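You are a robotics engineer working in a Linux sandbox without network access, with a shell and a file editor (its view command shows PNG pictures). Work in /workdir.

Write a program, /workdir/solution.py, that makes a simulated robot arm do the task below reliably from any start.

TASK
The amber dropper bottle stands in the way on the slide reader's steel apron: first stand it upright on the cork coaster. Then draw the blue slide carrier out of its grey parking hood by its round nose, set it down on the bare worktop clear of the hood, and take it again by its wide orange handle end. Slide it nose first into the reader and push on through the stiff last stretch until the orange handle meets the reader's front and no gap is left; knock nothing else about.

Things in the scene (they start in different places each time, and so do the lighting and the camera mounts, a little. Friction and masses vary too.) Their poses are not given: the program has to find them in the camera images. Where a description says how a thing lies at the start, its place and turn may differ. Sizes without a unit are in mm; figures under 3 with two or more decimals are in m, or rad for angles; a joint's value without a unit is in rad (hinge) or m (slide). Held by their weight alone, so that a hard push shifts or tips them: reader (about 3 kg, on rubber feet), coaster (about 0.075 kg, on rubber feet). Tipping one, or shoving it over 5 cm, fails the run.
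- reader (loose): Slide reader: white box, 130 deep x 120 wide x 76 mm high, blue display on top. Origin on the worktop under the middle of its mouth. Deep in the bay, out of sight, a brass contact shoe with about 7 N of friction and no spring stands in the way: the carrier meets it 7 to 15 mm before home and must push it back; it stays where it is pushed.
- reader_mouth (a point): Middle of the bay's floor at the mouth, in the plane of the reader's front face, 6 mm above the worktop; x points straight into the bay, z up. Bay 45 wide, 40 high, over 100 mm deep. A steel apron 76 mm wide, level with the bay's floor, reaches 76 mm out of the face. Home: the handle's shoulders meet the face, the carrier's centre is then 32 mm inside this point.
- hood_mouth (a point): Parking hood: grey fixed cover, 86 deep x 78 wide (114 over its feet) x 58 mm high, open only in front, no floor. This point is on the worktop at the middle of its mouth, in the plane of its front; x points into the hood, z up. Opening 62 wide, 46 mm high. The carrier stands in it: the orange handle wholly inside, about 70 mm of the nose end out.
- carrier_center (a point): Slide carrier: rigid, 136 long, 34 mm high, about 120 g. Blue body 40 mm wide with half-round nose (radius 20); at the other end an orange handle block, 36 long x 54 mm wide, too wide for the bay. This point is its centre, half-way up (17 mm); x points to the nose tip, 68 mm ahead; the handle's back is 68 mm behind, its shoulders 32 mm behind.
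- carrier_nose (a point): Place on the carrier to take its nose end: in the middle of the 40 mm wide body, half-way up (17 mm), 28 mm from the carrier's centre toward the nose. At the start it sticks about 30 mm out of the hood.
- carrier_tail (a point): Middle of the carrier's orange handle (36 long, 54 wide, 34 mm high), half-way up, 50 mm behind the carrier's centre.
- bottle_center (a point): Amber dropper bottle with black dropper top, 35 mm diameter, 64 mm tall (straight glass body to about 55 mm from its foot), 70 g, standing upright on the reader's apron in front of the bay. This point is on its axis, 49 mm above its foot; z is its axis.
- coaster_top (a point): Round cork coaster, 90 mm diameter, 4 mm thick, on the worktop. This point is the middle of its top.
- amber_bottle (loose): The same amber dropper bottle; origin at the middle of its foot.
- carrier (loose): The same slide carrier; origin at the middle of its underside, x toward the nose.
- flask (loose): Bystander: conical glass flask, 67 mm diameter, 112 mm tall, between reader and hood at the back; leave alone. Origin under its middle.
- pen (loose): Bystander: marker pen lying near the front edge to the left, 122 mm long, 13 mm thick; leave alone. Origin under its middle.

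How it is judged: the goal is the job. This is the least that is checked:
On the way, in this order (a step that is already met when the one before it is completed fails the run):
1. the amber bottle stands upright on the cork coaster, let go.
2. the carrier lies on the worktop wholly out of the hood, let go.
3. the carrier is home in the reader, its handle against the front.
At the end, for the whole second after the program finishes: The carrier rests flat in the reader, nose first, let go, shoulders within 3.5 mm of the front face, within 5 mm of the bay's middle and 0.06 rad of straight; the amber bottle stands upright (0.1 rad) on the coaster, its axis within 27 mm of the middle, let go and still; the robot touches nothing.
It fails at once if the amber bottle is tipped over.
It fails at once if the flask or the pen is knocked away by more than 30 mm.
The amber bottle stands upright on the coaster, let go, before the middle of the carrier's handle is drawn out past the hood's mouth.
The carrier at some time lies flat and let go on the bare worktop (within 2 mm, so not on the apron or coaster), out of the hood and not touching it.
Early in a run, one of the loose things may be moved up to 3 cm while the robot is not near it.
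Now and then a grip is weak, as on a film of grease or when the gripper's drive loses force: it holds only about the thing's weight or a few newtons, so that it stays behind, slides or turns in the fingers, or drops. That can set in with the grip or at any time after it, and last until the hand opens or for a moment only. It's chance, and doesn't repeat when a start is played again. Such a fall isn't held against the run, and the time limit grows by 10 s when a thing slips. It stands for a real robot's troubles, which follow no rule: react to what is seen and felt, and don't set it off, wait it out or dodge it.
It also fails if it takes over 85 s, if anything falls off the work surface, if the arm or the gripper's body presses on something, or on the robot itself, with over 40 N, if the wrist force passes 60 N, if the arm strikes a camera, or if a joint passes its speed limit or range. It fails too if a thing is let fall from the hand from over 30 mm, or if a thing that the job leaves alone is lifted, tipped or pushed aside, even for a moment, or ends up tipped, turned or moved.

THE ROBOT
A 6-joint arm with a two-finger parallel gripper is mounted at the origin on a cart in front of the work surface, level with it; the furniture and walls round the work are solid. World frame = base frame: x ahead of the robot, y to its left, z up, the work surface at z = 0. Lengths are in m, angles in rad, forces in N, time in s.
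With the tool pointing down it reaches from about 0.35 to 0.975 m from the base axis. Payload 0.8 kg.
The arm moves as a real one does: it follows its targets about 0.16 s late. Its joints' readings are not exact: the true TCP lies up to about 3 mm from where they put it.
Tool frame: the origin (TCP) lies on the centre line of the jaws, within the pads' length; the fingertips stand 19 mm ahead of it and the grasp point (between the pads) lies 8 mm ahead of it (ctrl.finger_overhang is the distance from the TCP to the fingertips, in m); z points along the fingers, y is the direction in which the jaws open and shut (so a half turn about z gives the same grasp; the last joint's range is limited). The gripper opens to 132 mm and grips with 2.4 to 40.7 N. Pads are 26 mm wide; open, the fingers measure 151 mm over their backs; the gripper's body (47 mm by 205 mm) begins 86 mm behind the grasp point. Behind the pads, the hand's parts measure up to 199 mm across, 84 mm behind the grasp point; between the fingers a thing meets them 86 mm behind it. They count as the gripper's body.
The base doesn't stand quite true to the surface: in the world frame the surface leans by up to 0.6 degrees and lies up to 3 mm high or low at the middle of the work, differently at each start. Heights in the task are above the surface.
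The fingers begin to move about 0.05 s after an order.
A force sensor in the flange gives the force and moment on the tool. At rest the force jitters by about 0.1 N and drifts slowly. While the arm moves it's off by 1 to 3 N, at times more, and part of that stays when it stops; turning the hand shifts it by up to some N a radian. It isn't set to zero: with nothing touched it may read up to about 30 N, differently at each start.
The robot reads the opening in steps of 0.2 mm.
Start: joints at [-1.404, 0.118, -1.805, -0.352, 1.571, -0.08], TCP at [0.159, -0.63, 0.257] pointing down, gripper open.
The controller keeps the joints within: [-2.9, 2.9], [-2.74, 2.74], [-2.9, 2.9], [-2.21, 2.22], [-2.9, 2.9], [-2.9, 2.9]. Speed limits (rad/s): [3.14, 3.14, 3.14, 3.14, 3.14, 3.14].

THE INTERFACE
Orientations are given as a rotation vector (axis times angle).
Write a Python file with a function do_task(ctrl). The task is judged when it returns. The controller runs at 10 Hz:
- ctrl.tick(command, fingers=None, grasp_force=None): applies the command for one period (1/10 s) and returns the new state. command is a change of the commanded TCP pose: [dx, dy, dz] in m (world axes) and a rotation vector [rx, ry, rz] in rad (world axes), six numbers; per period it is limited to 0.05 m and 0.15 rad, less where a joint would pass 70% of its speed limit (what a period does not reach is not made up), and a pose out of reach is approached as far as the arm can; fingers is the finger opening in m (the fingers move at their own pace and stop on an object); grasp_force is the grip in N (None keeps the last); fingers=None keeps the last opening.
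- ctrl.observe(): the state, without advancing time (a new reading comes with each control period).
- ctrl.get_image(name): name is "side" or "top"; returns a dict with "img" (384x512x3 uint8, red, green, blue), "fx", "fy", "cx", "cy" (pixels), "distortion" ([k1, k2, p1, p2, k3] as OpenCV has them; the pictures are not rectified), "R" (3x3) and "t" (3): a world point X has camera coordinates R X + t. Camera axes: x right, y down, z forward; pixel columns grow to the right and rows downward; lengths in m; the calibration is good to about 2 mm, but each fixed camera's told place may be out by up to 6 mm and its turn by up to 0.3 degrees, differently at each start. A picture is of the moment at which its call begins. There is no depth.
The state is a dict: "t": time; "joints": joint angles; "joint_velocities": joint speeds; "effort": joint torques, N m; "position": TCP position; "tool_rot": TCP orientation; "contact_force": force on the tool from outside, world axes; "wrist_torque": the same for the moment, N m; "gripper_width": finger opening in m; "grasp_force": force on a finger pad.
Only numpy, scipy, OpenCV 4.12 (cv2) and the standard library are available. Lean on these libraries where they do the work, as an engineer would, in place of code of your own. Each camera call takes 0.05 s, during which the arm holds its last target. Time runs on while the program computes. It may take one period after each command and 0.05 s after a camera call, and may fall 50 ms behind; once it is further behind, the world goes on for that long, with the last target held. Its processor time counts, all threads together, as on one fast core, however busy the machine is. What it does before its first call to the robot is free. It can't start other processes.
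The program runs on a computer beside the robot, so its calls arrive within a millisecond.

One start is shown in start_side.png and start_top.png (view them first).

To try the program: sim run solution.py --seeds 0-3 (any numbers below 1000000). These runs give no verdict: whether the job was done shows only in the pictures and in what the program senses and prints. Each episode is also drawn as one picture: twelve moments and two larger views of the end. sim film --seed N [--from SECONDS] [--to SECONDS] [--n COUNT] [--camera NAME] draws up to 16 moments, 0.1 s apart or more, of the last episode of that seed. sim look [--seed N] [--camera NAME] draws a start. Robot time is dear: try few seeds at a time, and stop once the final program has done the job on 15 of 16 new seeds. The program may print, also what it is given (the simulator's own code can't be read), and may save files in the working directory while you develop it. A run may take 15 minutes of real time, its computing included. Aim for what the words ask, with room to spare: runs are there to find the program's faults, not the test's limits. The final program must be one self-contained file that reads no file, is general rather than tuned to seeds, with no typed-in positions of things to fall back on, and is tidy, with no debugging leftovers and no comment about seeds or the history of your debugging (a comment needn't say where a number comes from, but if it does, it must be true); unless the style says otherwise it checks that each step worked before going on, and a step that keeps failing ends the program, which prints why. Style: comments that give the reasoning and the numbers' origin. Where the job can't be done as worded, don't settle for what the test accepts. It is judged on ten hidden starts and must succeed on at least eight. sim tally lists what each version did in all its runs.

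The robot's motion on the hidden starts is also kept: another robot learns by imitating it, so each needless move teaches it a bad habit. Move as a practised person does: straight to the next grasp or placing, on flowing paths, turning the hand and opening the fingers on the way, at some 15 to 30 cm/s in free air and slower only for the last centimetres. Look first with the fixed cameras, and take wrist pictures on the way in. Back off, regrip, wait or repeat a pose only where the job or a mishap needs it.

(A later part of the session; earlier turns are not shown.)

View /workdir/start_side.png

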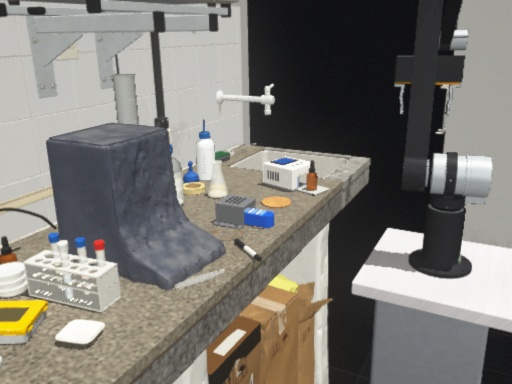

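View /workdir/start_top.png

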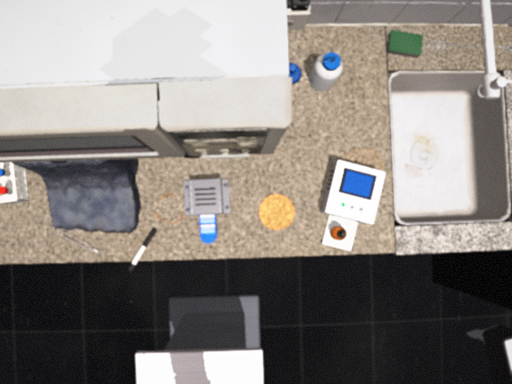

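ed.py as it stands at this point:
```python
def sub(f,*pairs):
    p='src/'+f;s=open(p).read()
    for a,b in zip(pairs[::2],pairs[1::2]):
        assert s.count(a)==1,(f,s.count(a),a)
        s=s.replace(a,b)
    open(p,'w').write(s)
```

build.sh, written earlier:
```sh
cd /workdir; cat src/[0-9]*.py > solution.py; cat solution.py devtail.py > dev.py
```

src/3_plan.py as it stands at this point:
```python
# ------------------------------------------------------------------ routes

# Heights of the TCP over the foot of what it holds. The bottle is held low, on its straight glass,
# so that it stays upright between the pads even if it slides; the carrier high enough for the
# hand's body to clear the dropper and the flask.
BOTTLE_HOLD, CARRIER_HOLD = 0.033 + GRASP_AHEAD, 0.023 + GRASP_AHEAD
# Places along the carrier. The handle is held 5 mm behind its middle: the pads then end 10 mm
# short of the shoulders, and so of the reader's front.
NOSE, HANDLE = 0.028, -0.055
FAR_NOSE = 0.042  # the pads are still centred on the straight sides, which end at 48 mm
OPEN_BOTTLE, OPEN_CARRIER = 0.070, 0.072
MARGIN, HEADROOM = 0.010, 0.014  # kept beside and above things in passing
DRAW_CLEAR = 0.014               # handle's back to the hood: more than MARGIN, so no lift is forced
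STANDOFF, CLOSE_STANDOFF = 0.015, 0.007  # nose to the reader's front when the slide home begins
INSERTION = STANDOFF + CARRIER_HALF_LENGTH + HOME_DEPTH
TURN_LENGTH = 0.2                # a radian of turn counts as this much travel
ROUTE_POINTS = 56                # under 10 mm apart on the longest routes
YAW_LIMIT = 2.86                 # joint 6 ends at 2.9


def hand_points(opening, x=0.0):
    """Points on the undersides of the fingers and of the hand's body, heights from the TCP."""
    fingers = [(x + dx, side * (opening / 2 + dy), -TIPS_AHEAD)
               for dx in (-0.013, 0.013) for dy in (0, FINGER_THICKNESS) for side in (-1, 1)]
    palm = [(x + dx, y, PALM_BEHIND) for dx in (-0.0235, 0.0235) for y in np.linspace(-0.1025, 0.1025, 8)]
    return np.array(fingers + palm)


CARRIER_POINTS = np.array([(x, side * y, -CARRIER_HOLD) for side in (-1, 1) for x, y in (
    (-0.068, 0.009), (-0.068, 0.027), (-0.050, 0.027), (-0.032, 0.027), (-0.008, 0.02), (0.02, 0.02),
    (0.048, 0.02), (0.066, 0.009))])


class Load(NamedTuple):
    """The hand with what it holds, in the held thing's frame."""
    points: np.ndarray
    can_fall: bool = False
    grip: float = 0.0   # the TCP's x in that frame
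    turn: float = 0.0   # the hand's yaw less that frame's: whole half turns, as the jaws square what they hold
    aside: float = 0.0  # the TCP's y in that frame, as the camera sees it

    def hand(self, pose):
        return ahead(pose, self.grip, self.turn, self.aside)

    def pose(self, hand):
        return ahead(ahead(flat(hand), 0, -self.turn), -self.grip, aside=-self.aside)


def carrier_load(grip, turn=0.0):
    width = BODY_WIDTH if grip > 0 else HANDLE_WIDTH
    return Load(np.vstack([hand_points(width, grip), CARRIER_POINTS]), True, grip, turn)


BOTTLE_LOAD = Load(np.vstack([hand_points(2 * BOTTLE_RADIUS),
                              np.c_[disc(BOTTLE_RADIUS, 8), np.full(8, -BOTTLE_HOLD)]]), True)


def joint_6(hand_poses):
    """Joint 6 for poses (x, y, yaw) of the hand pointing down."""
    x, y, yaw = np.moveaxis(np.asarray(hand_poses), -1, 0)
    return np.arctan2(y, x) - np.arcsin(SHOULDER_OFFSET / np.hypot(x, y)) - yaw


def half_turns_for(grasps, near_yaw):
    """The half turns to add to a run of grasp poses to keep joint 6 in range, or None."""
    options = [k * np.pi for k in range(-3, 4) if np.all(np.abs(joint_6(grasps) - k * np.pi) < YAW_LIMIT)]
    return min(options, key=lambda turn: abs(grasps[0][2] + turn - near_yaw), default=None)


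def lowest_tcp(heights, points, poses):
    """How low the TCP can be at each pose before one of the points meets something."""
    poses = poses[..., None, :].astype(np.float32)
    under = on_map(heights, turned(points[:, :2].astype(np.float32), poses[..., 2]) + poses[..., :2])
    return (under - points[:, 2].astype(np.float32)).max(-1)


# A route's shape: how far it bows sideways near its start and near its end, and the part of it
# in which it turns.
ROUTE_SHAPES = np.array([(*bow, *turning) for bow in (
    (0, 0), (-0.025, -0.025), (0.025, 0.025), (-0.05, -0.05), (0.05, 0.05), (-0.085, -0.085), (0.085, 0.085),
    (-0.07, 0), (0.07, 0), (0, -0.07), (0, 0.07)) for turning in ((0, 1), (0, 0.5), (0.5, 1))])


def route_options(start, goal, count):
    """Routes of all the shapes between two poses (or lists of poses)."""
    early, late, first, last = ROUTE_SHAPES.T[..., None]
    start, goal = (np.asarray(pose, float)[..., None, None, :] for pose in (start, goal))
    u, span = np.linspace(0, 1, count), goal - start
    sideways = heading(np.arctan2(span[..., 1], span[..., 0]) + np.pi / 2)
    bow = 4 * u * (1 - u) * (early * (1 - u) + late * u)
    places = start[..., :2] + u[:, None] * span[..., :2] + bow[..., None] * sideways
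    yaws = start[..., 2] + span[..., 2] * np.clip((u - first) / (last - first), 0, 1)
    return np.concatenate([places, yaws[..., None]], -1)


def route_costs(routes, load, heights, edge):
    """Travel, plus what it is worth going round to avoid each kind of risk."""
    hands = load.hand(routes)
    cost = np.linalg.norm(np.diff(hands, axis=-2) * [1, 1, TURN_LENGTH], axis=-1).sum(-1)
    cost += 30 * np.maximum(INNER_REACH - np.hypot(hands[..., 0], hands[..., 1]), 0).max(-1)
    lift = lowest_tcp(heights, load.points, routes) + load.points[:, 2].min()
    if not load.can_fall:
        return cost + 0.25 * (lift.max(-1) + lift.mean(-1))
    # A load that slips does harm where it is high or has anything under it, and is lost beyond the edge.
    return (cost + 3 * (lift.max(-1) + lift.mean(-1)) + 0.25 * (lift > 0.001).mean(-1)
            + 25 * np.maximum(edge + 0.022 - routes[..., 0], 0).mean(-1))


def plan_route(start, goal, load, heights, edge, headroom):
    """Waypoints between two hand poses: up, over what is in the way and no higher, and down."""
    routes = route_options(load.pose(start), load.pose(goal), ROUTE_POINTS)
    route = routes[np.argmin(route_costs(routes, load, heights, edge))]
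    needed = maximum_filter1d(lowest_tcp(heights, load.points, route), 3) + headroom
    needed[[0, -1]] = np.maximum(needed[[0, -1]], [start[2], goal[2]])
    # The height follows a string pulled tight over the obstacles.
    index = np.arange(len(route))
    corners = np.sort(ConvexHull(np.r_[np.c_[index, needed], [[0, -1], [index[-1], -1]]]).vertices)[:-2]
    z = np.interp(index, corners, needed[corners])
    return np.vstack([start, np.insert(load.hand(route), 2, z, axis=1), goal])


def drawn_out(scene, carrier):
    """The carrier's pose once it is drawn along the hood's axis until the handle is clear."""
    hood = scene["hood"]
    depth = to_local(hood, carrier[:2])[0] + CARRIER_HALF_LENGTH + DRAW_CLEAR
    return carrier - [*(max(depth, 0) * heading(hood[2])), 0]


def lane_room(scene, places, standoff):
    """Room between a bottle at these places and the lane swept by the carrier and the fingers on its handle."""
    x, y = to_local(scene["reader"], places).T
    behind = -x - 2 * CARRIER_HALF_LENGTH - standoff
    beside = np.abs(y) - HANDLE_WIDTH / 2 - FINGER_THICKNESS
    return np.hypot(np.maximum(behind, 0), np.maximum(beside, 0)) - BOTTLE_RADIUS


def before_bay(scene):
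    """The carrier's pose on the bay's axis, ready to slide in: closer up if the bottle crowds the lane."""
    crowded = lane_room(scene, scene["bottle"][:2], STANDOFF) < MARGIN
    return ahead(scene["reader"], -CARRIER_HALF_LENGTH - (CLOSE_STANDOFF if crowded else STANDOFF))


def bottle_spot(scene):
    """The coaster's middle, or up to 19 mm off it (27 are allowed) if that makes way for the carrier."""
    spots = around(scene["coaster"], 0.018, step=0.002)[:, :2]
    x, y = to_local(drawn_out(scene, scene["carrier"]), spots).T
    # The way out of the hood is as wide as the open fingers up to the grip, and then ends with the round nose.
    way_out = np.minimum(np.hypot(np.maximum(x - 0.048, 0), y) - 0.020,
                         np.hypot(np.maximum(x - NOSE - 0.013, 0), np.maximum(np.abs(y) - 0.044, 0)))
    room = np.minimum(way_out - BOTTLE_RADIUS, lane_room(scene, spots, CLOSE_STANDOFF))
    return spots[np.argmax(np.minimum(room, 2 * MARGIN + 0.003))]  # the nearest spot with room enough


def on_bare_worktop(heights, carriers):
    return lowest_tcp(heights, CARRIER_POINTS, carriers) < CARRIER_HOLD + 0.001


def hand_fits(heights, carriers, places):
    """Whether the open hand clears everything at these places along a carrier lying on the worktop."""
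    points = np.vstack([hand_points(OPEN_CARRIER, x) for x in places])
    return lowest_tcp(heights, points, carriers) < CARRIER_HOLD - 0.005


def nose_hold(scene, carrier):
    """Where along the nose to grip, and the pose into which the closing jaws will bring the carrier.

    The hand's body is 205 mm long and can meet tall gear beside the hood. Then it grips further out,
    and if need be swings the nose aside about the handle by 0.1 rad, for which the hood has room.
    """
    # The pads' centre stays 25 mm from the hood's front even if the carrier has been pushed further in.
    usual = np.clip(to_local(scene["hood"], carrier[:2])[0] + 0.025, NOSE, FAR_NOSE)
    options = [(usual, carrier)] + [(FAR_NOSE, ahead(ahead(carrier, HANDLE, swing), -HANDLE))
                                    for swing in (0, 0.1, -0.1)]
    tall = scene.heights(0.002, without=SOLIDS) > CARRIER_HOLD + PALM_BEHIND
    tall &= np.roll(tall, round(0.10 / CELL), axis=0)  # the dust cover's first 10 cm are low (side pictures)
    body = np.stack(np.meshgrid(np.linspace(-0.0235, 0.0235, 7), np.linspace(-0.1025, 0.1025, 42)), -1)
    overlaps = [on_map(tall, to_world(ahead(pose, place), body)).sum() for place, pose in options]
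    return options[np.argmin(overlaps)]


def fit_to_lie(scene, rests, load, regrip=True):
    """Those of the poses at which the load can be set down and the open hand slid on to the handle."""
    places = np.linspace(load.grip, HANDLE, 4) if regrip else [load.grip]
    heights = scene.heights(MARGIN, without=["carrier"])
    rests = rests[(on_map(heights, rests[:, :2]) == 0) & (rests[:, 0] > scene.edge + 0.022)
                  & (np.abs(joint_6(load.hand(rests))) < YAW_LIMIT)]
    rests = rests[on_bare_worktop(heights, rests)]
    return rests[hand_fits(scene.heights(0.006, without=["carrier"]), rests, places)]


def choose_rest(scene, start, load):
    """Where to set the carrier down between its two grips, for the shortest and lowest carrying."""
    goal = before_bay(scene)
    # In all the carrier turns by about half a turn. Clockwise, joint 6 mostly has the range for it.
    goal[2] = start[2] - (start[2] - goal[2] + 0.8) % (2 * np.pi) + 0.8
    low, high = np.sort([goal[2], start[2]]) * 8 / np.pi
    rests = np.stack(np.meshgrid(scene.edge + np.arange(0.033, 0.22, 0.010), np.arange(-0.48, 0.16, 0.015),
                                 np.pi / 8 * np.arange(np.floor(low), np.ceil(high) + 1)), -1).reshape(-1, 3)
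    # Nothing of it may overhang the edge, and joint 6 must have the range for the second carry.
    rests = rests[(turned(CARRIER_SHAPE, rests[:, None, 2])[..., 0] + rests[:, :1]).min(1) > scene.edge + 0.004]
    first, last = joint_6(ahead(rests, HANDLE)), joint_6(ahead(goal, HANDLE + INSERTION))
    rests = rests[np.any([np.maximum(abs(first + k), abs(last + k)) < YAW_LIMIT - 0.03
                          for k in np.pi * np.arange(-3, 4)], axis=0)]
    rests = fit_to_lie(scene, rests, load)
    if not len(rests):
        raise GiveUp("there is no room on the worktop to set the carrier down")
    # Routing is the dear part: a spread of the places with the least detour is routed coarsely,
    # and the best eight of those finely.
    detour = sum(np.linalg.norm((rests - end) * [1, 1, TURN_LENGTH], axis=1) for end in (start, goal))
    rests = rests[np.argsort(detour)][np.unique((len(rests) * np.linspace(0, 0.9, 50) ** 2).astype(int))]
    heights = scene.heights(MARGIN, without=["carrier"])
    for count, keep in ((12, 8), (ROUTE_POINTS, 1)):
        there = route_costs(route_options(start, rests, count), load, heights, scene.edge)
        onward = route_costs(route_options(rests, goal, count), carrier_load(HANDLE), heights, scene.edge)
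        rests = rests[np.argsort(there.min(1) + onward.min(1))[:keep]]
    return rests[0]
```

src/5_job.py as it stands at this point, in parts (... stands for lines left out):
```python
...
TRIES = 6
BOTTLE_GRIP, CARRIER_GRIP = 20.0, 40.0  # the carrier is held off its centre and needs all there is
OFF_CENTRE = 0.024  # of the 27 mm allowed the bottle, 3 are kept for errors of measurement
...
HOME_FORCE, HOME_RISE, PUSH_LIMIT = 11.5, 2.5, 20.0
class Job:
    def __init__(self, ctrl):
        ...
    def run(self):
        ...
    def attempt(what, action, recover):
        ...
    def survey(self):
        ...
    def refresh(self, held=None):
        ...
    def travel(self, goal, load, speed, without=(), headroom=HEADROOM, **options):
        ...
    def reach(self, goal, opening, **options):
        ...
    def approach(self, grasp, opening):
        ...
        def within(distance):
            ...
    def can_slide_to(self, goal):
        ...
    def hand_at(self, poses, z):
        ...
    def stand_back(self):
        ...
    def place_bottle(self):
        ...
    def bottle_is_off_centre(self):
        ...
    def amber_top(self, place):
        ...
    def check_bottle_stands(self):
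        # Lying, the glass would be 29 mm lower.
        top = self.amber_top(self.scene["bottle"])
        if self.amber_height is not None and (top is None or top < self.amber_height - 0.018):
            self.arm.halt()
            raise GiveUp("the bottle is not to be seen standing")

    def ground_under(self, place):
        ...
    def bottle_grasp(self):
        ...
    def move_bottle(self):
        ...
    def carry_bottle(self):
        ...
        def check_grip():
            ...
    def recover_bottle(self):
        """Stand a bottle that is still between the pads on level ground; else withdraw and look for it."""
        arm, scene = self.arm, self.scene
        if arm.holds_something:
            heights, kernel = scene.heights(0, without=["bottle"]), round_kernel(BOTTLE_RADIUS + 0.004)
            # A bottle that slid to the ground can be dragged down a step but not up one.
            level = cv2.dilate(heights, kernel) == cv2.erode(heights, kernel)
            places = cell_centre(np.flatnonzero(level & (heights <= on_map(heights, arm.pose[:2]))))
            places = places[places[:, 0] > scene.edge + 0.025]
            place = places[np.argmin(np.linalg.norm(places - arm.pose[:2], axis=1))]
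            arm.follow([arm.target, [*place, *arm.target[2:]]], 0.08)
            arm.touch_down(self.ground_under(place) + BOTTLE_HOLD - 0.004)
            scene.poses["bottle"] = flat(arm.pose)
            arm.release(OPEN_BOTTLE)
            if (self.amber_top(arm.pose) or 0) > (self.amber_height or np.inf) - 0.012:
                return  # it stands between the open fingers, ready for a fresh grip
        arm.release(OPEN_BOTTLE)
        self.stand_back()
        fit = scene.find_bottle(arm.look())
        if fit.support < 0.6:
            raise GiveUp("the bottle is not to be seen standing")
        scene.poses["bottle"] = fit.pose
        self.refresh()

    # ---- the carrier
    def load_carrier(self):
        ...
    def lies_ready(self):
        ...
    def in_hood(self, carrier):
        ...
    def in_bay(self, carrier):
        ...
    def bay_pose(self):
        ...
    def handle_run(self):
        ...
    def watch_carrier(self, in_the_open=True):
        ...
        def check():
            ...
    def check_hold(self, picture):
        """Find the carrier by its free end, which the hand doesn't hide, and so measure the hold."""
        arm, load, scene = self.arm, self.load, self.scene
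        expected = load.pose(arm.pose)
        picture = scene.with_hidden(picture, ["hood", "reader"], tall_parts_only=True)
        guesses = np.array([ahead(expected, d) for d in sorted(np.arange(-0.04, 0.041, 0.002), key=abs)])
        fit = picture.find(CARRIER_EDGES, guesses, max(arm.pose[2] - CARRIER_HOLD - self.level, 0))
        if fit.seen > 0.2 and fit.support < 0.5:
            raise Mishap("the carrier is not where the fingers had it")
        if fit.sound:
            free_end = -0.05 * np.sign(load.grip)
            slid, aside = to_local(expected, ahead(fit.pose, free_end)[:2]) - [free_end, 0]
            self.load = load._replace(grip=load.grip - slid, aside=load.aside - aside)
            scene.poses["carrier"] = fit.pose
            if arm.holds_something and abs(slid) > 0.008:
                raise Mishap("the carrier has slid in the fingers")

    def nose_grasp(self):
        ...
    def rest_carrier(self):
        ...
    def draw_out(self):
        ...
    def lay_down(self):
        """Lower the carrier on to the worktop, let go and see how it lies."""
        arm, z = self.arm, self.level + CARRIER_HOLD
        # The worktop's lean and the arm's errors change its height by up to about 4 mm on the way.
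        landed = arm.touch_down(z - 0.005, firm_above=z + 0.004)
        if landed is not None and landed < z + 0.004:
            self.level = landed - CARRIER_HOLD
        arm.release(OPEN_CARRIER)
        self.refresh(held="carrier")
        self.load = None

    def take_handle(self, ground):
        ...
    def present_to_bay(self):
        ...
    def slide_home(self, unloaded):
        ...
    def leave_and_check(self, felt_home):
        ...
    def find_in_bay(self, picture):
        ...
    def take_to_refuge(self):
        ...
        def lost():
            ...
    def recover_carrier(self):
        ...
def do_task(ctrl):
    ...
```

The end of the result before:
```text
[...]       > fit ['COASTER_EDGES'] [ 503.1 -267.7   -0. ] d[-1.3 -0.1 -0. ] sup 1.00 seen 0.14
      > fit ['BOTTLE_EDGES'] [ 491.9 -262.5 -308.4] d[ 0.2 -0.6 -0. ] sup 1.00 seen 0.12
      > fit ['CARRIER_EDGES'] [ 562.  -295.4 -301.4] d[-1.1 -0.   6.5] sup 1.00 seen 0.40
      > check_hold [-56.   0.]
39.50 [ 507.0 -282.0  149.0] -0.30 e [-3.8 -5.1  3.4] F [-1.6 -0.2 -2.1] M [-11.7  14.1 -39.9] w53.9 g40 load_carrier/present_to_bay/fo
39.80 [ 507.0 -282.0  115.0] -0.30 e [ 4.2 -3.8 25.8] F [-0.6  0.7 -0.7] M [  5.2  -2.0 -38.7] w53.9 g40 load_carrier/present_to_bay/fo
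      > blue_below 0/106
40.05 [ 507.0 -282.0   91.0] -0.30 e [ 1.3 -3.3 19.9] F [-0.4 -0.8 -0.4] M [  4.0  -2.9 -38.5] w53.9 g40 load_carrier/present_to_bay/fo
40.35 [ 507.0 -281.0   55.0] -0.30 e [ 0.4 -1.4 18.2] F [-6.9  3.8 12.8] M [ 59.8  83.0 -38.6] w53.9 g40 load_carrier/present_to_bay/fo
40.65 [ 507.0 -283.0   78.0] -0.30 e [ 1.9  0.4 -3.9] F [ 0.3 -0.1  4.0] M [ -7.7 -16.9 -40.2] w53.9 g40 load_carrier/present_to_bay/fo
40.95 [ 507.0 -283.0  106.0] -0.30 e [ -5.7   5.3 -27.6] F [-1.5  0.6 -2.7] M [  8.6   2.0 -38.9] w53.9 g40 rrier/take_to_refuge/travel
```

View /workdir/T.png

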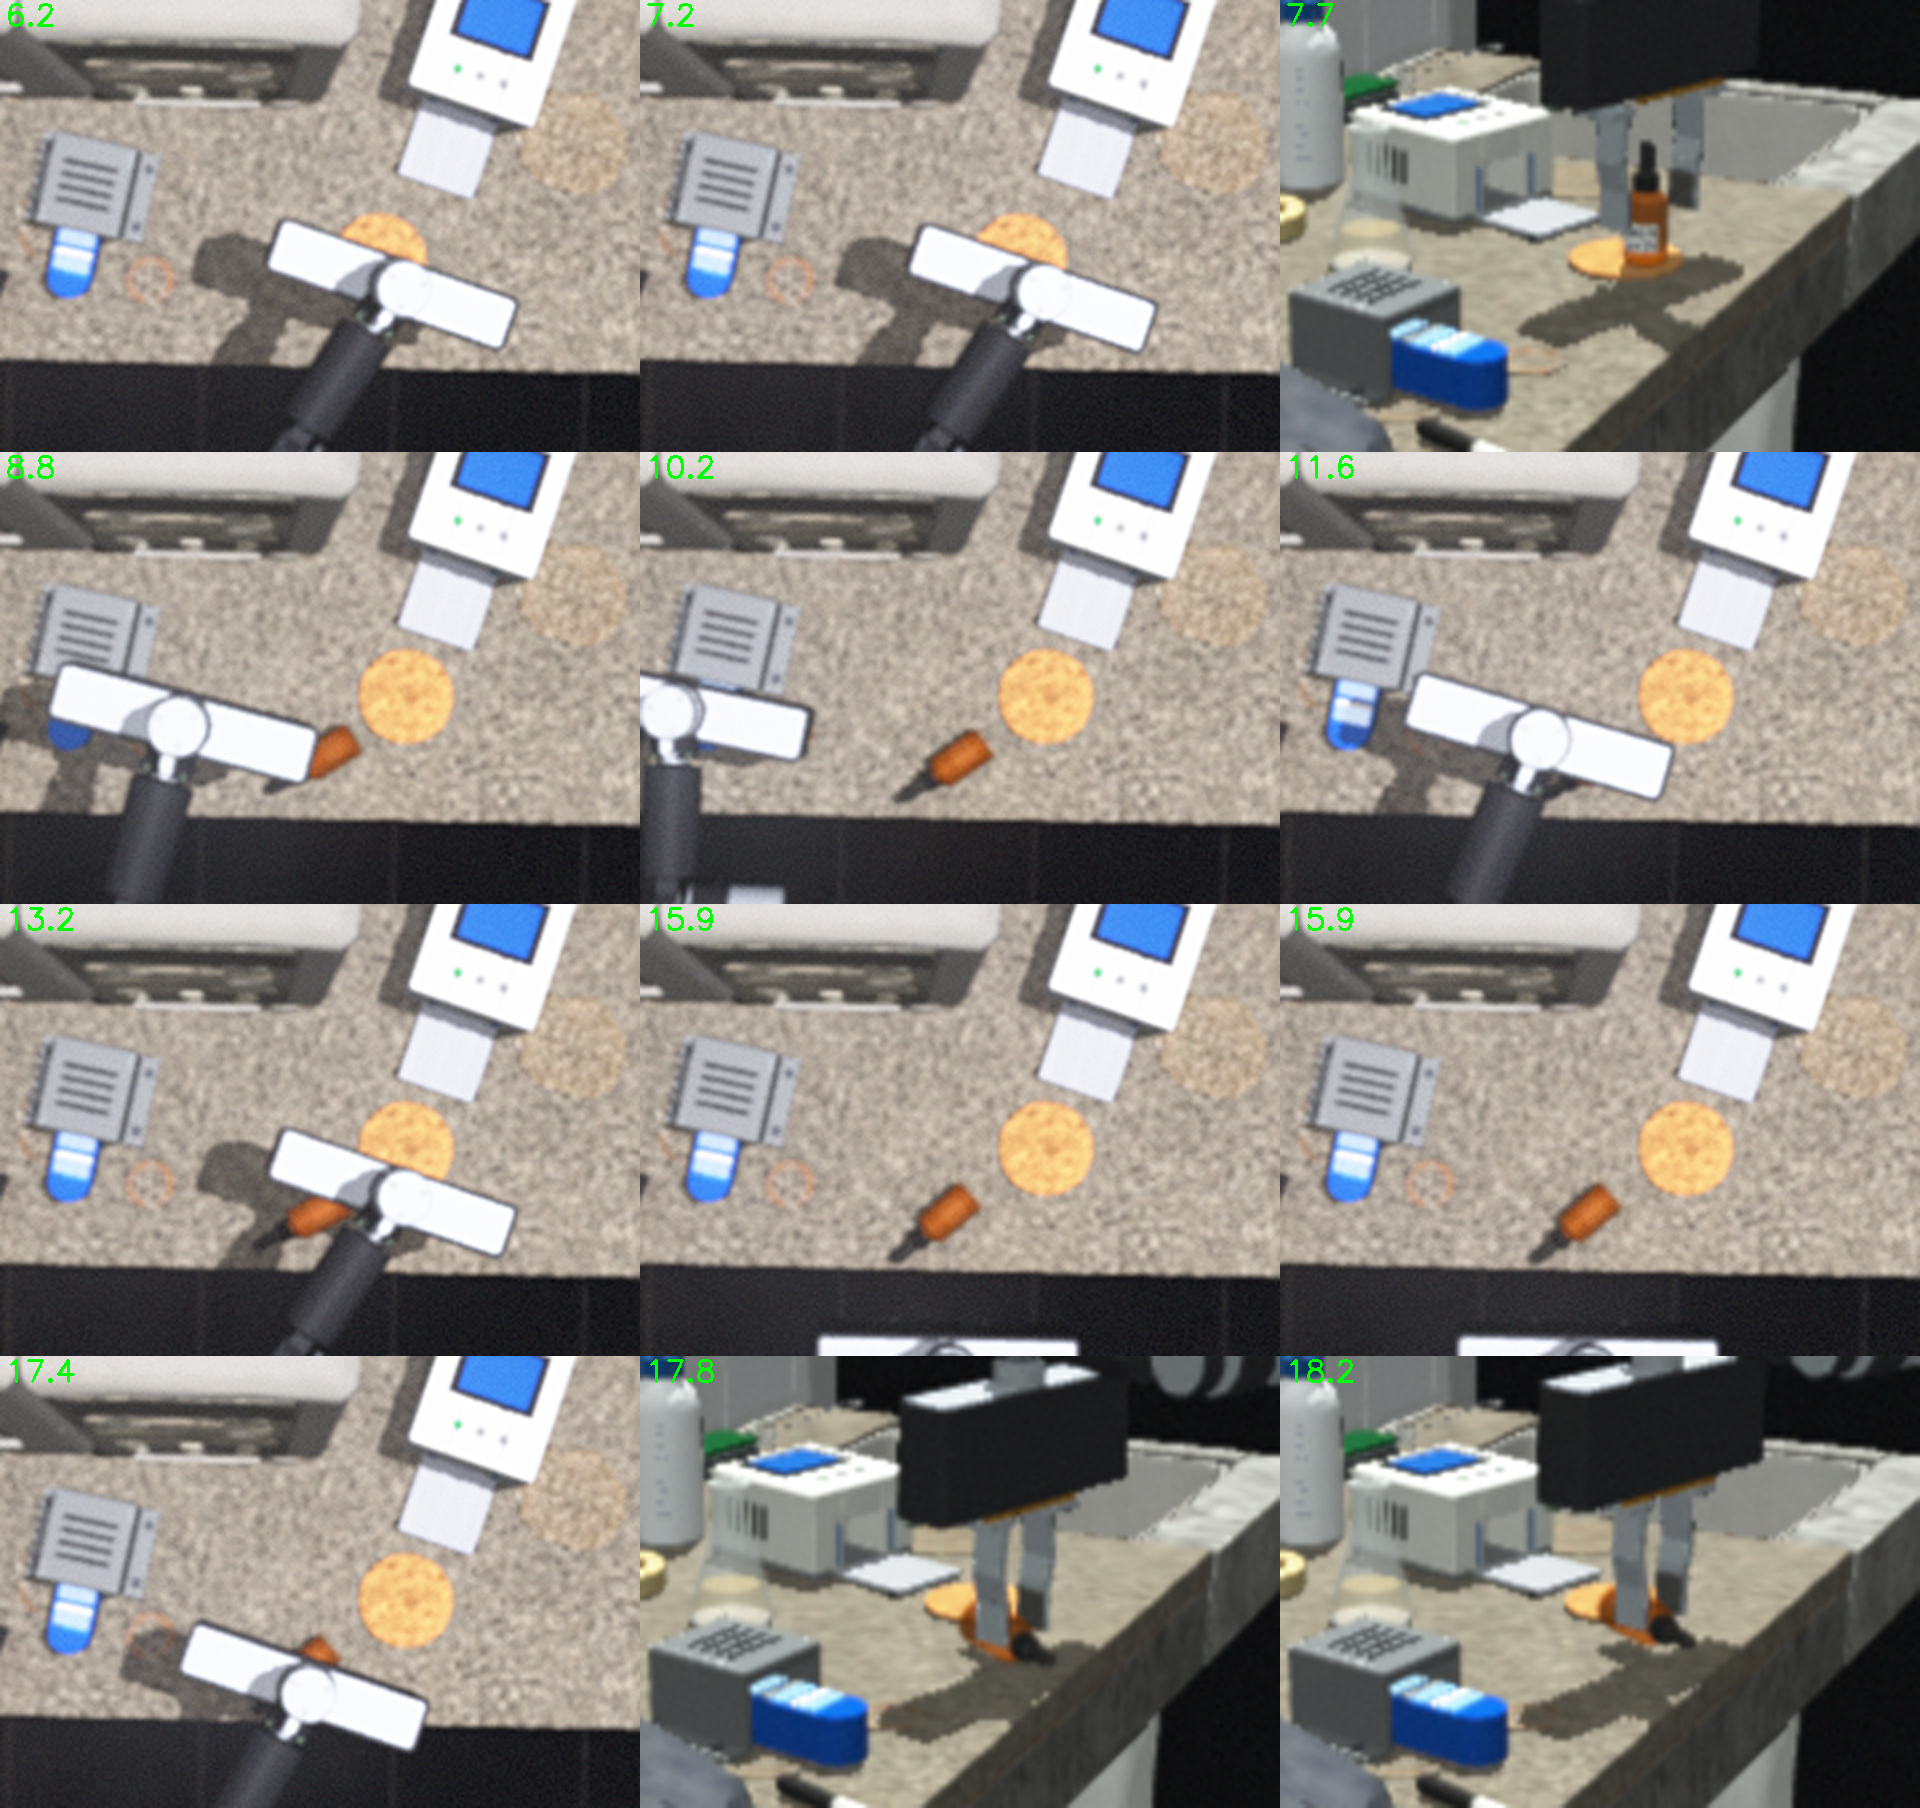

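```bash
cd /workdir && cat tp.py; python3 tp.py | tail -8
```

```text
import pickle,glob,time,sys
for f in ('0_head','1_vision','2_scene','3_plan'): exec(open(f'src/{f}.py').read())
np.set_printoptions(precision=3,suppress=True,linewidth=200)
T=[];A=[]
for i,d in enumerate(pickle.load(open('data/cal.pkl','rb'))):
    P=Picture(d['top']);S=Scene(P)
    sp=bottle_spot(S);b0=S['bottle']
    rb=plan_route(at_height([*b0[:2],S['reader'][2]],.047),at_height([*sp,S['reader'][2]],.05),BOTTLE_LOAD,S.heights(MARGIN,['bottle']),S.edge)
    S.poses['bottle']=np.r_[sp,0]
    c=S['carrier'].copy();c[2]=c[2]%(2*np.pi);st=drawn_out(S,c);t=time.process_time()
    try:r=choose_rest(S,st,carrier_load(NOSE,-np.pi))
    except GiveUp as e:print(i,e);continue
    t=time.process_time()-t;H=S.heights(MARGIN,['carrier']);g=before_bay(S)
    r1=plan_route(at_height(ahead(st,NOSE),.036),at_height(ahead(r,NOSE),.035),carrier_load(NOSE),H,S.edge)
    r2=plan_route(at_height(ahead(r,HANDLE),.031),at_height(ahead(g,HANDLE),.045),carrier_load(HANDLE),H,S.edge)
    k=half_turns_for(np.array([ahead(r,HANDLE),ahead(g,HANDLE),ahead(S['reader'],-.02)]),r[2]-np.pi)
    A.append([t,rb[:,2].max()-BOTTLE_HOLD,r1[:,2].max()-CARRIER_HOLD,r2[:,2].max()-CARRIER_HOLD,np.nan if k is None else k,np.linalg.norm(sp-S['coaster'][:2]),ahead(flat(r1),-NOSE)[:,0].min()-S.edge,ahead(flat(r2),-HANDLE)[:,0].min()-S.edge])
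    o=cv2.applyColorMap((S.heights(.002,['carrier'])*2200).astype(np.uint8),cv2.COLORMAP_BONE)
    px=lambda p:((p-MAP_ORIGIN)/CELL)[...,::-1].round().astype(np.int32)
    o[int((S.edge-.25)/CELL)]=255
    for R,gp,col in((r1,NOSE,(0,255,0)),(r2,HANDLE,(0,160,255))):
        for h in R[1::10]:cv2.polylines(o,[cv2.convexHull(px(to_world(ahead(flat(h),-gp),CARRIER_SHAPE)))],True,col)
    cv2.polylines(o,[cv2.convexHull(px(to_world(r,CARRIER_SHAPE)))],True,(0,0,255),2)
    T.append(cv2.putText(o[::-1,::-1][50:260,50:420].copy(),'%d: %.0f %.0f %.0f k%s'%(i,*np.array(A[-1][1:4])*1e3,k and round(k)),(5,15),0,.5,(0,0,255),2))
A=np.array(A);print(np.percentile(A,[0,10,25,50,75,90,100],axis=0),np.unique(A[:,4],return_counts=True))
cv2.imwrite('T.png',np.vstack([np.hstack(T[i:i+5]) for i in range(0,40,5)]))
Traceback (most recent call last):
  File "/workdir/tp.py", line 8, in <module>
    rb=plan_route(at_height([*b0[:2],S['reader'][2]],.047),at_height([*sp,S['reader'][2]],.05),BOTTLE_LOAD,S.heights(MARGIN,['bottle']),S.edge)
TypeError: plan_route() missing 1 required positional argument: 'headroom'
```

```bash
cd /workdir && sed -i 's/,S.edge)$/,S.edge,HEADROOM)/; s/-S.edge\])$/-S.edge]+[np.linalg.norm(np.diff(R[:,:2],axis=0),axis=1).sum()-np.linalg.norm(R[-1,:2]-R[0,:2]) for R in (rb,r1,r2)]+[(r1[:,2].max()>.075)+0.,(r2[:,2].max()>.075)+0.])/; s/print(np.percentile/print(A.mean(0));print(np.percentile/' tp.py && sed -i 's/^    o=cv2.applyColorMap(\(.*\))$/&;rbp=rb/; s/^    cv2.polylines(o,\[cv2.convexHull(px(to_world(r,CARRIER.*/&;cv2.polylines(o,[px(rb[:,:2])],False,(255,0,255),2)/' tp.py && python3 tp.py
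python3 - <<'E'
from ed import sub
s=open('src/3_plan.py').read();a=s.index('    cost = np.linalg.norm(np.diff(hands');b=s.index('def plan_route')
s=s[:a]+'''    steps = np.linalg.norm(np.diff(hands, axis=-2) * [1, 1, TURN_LENGTH], axis=-1)
    overreach = np.maximum(INNER_REACH - np.hypot(hands[..., 0], hands[..., 1]), 0).max(-1)
    lift = lowest_tcp(heights, load.points, routes) + load.points[:, 2].min()
    if load.can_fall:
        # A load that slips does harm where it is high or has anything under it, and is lost beyond the edge.
        climb, risk = 3, 10 * lift + 0.6 * (lift > 0.001) + 90 * np.maximum(edge + 0.022 - routes[..., 0], 0)
    else:
        climb, risk = 0.25, lift
    return (steps * (1 + (risk[..., 1:] + risk[..., :-1]) / 2)).sum(-1) + climb * lift.max(-1) + 30 * overreach


'''+s[b:];open('src/3_plan.py','w').write(s)
sub('5_job.py','''        # Lying, the glass would be 29 mm lower.
        top = self.amber_top(self.scene["bottle"])
        if self.amber_height is not None and (top is None or top < self.amber_height - 0.018):
            self.arm.halt()
            raise GiveUp("the bottle is not to be seen standing")
''','''        # Lying, the glass measured 19 mm lower; leaving the apron takes off up to 6. If no amber
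        # shows at all, something may be in the side camera's way.
        top = self.amber_top(self.scene["bottle"])
        if top is not None and self.amber_height is not None and top < self.amber_height - 0.013:
            self.arm.halt()
            raise GiveUp("the bottle has tipped over")
''','''        scene.poses["bottle"] = fit.pose
        self.refresh()
''','''        scene.poses["bottle"] = fit.pose
        self.check_bottle_stands()
        self.refresh()
''','''        picture = scene.with_hidden(picture, ["hood", "reader"], tall_parts_only=True)
        guesses''','''        lift = max(arm.pose[2] - CARRIER_HOLD - self.level, 0)
        if lift + CARRIER_HEIGHT < READER_HEIGHT:
            picture = scene.with_hidden(picture, ["hood", "reader"], tall_parts_only=True)
        guesses''','guesses, max(arm.pose[2] - CARRIER_HOLD - self.level, 0))','guesses, lift)',
'''            self.level = landed - CARRIER_HOLD
''','''            self.level = landed - CARRIER_HOLD - 0.001  # touches read about 1 mm high, which would add up
''')
E
sh build.sh; python3 tp.py
```

View /workdir/T.png

```text
[ 0.063  0.02   0.024  0.035 -2.823  0.001  0.027  0.035  0.052  0.021  0.036  0.122  0.182]
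[[ 0.025  0.02   0.014  0.02  -3.142  0.    -0.01  -0.006 -0.     0.     0.     0.     0.   ]
 [ 0.053  0.02   0.014  0.02  -3.142  0.     0.003  0.013  0.     0.001  0.002  0.     0.   ]
 [ 0.058  0.02   0.014  0.02  -3.142  0.     0.016  0.02   0.01   0.007  0.012  0.     0.   ]
 [ 0.066  0.02   0.014  0.02  -3.142  0.     0.023  0.03   0.041  0.02   0.029  0.     0.   ]
 [ 0.068  0.02   0.018  0.02  -3.142  0.     0.033  0.047  0.088  0.026  0.05   0.     0.   ]
 [ 0.071  0.02   0.072  0.12  -2.199  0.     0.045  0.066  0.094  0.047  0.077  1.     1.   ]
 [ 0.079  0.02   0.12   0.12   0.     0.019  0.137  0.127  0.109  0.08   0.175  1.     1.   ]] (array([-3.142,  0.   ]), array([133,  15]))
[ 0.066  0.02   0.028  0.04  -2.823  0.001  0.027  0.038  0.002  0.02   0.029  0.162  0.223]
[[ 0.026  0.02   0.014  0.02  -3.142  0.    -0.006  0.001 -0.     0.     0.     0.     0.   ]
 [ 0.054  0.02   0.014  0.02  -3.142  0.     0.007  0.018 -0.     0.001  0.002  0.     0.   ]
 [ 0.06   0.02   0.014  0.02  -3.142  0.     0.013  0.022  0.     0.007  0.01   0.     0.   ]
 [ 0.068  0.02   0.014  0.02  -3.142  0.     0.023  0.033  0.     0.017  0.021  0.     0.   ]
 [ 0.072  0.02   0.019  0.02  -3.142  0.     0.033  0.043  0.     0.027  0.043  0.     0.   ]
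 [ 0.076  0.02   0.072  0.12  -2.199  0.     0.043  0.07   0.009  0.048  0.064  1.     1.   ]
 [ 0.092  0.02   0.12   0.12   0.     0.019  0.153  0.153  0.024  0.07   0.134  1.     1.   ]] (array([-3.142,  0.   ]), array([133,  15]))
```

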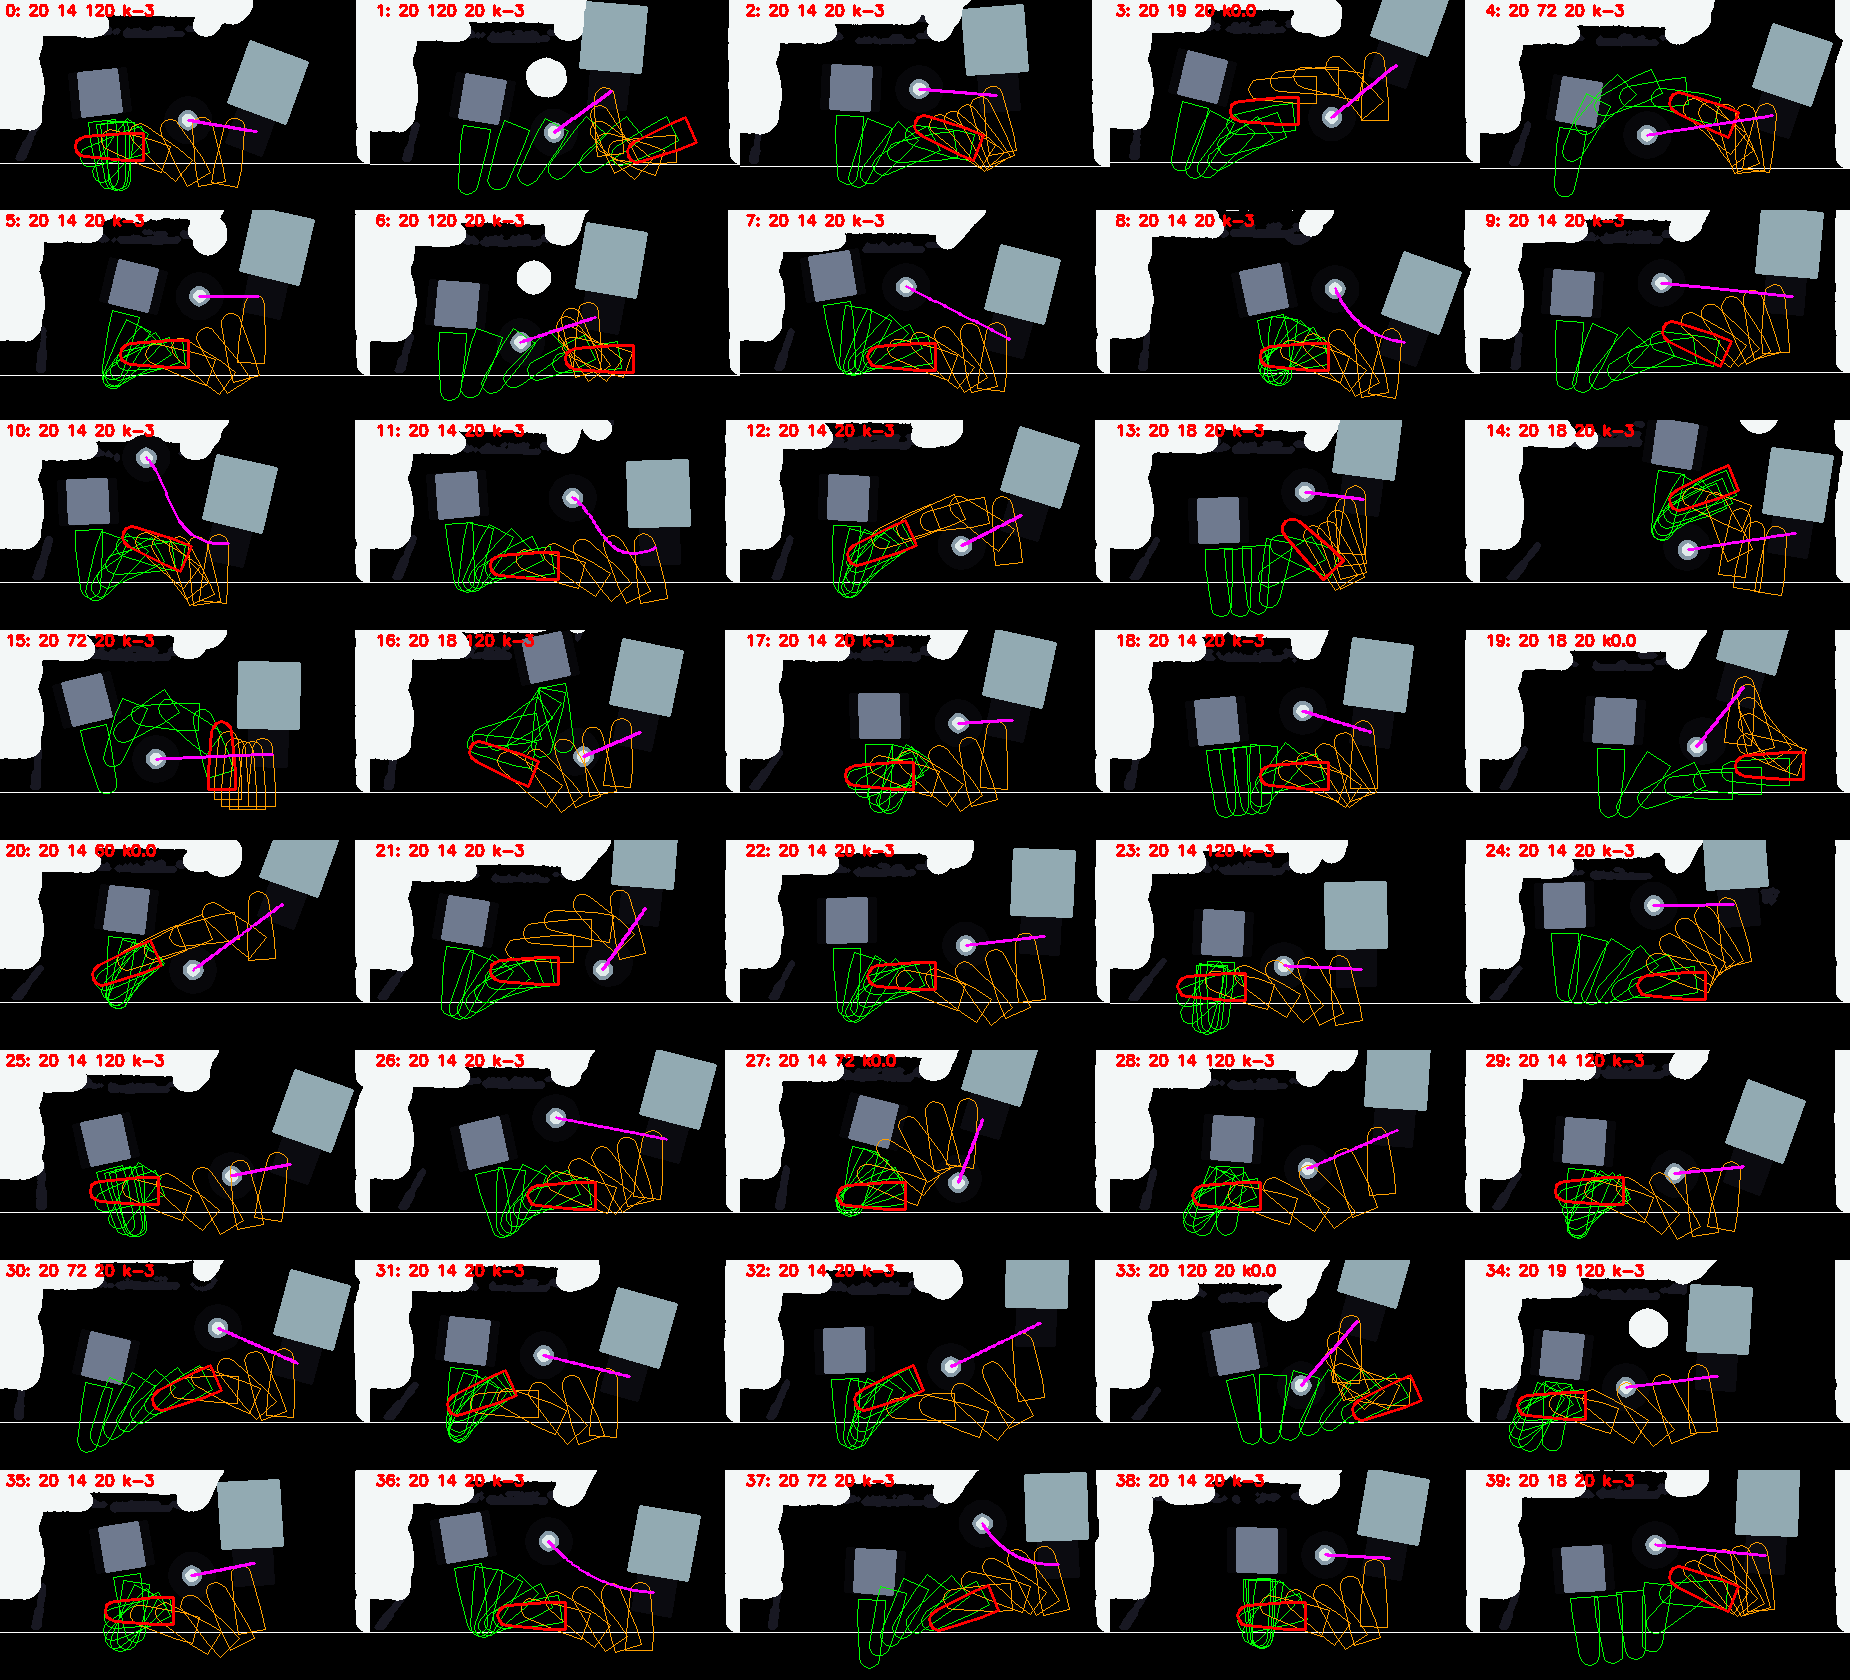

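```bash
cd /workdir && sed -i 's/climb, risk = 3, 10/climb, risk = 6, 10/' src/3_plan.py && sh build.sh && python3 tp.py | head -1; python3 -m pyflakes solution.py; awk 'length>120{print FILENAME": "FNR}' solution.py; sim run dev.py --seeds 239,24
```

```text
[ 0.067  0.02   0.023  0.034 -2.823  0.001  0.027  0.039  0.002  0.021  0.031  0.101  0.169]
seed 239: ran (25.4 s)
  peaks (forces smoothed over 0.04 s; joint_speed as a share of its limit): {'wrist_N': 13.87, 'joint_speed': 0.34}
  printed:
    24.0 The carrier is home (gap seen: -0.1 mm).
    hold ['[27.5  0.6]', '[27.2  3.1]', '[-54.9   3.1]'] land ['44.4', '31.3', '39.4'] offset [  0.9  -5.3   0.  -14.5]
    blue ['[-1  1]'] 0/13 0/15 0/14 0/53 0/85 0/121 0/118 0/52 | amber 59.0@48.0 70.0@59.0 72.0@60.9 57.0@61.5
    weak [] stalls []
    log 8109
seed 24: ran (24.15 s)
  peaks (forces smoothed over 0.04 s; joint_speed as a share of its limit): {'wrist_N': 16.74, 'joint_speed': 0.29}
  printed:
    22.8 The carrier is home (gap seen: -0.3 mm).
    hold ['[30.  -1.1]', '[29.   0.6]', '[-50.4  -0.2]'] land ['46.8', '31.0', '34.0'] offset [ -5.9   8.3   0.  -13.4]
    blue ['[-2 -5]'] 0/13 0/14 0/14 0/17 0/22 0/24 | amber 69.0@47.6 83.0@61.8 82.0@61.3 76.0@55.0 68.0@64.8
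    weak [] stalls [(4.8, 0.2)]
    log 3490
seed 24 drawn, picture: /workdir/pics/film_50_24.png
seed 239 drawn, picture: /workdir/pics/film_50_239.png
2 run
```

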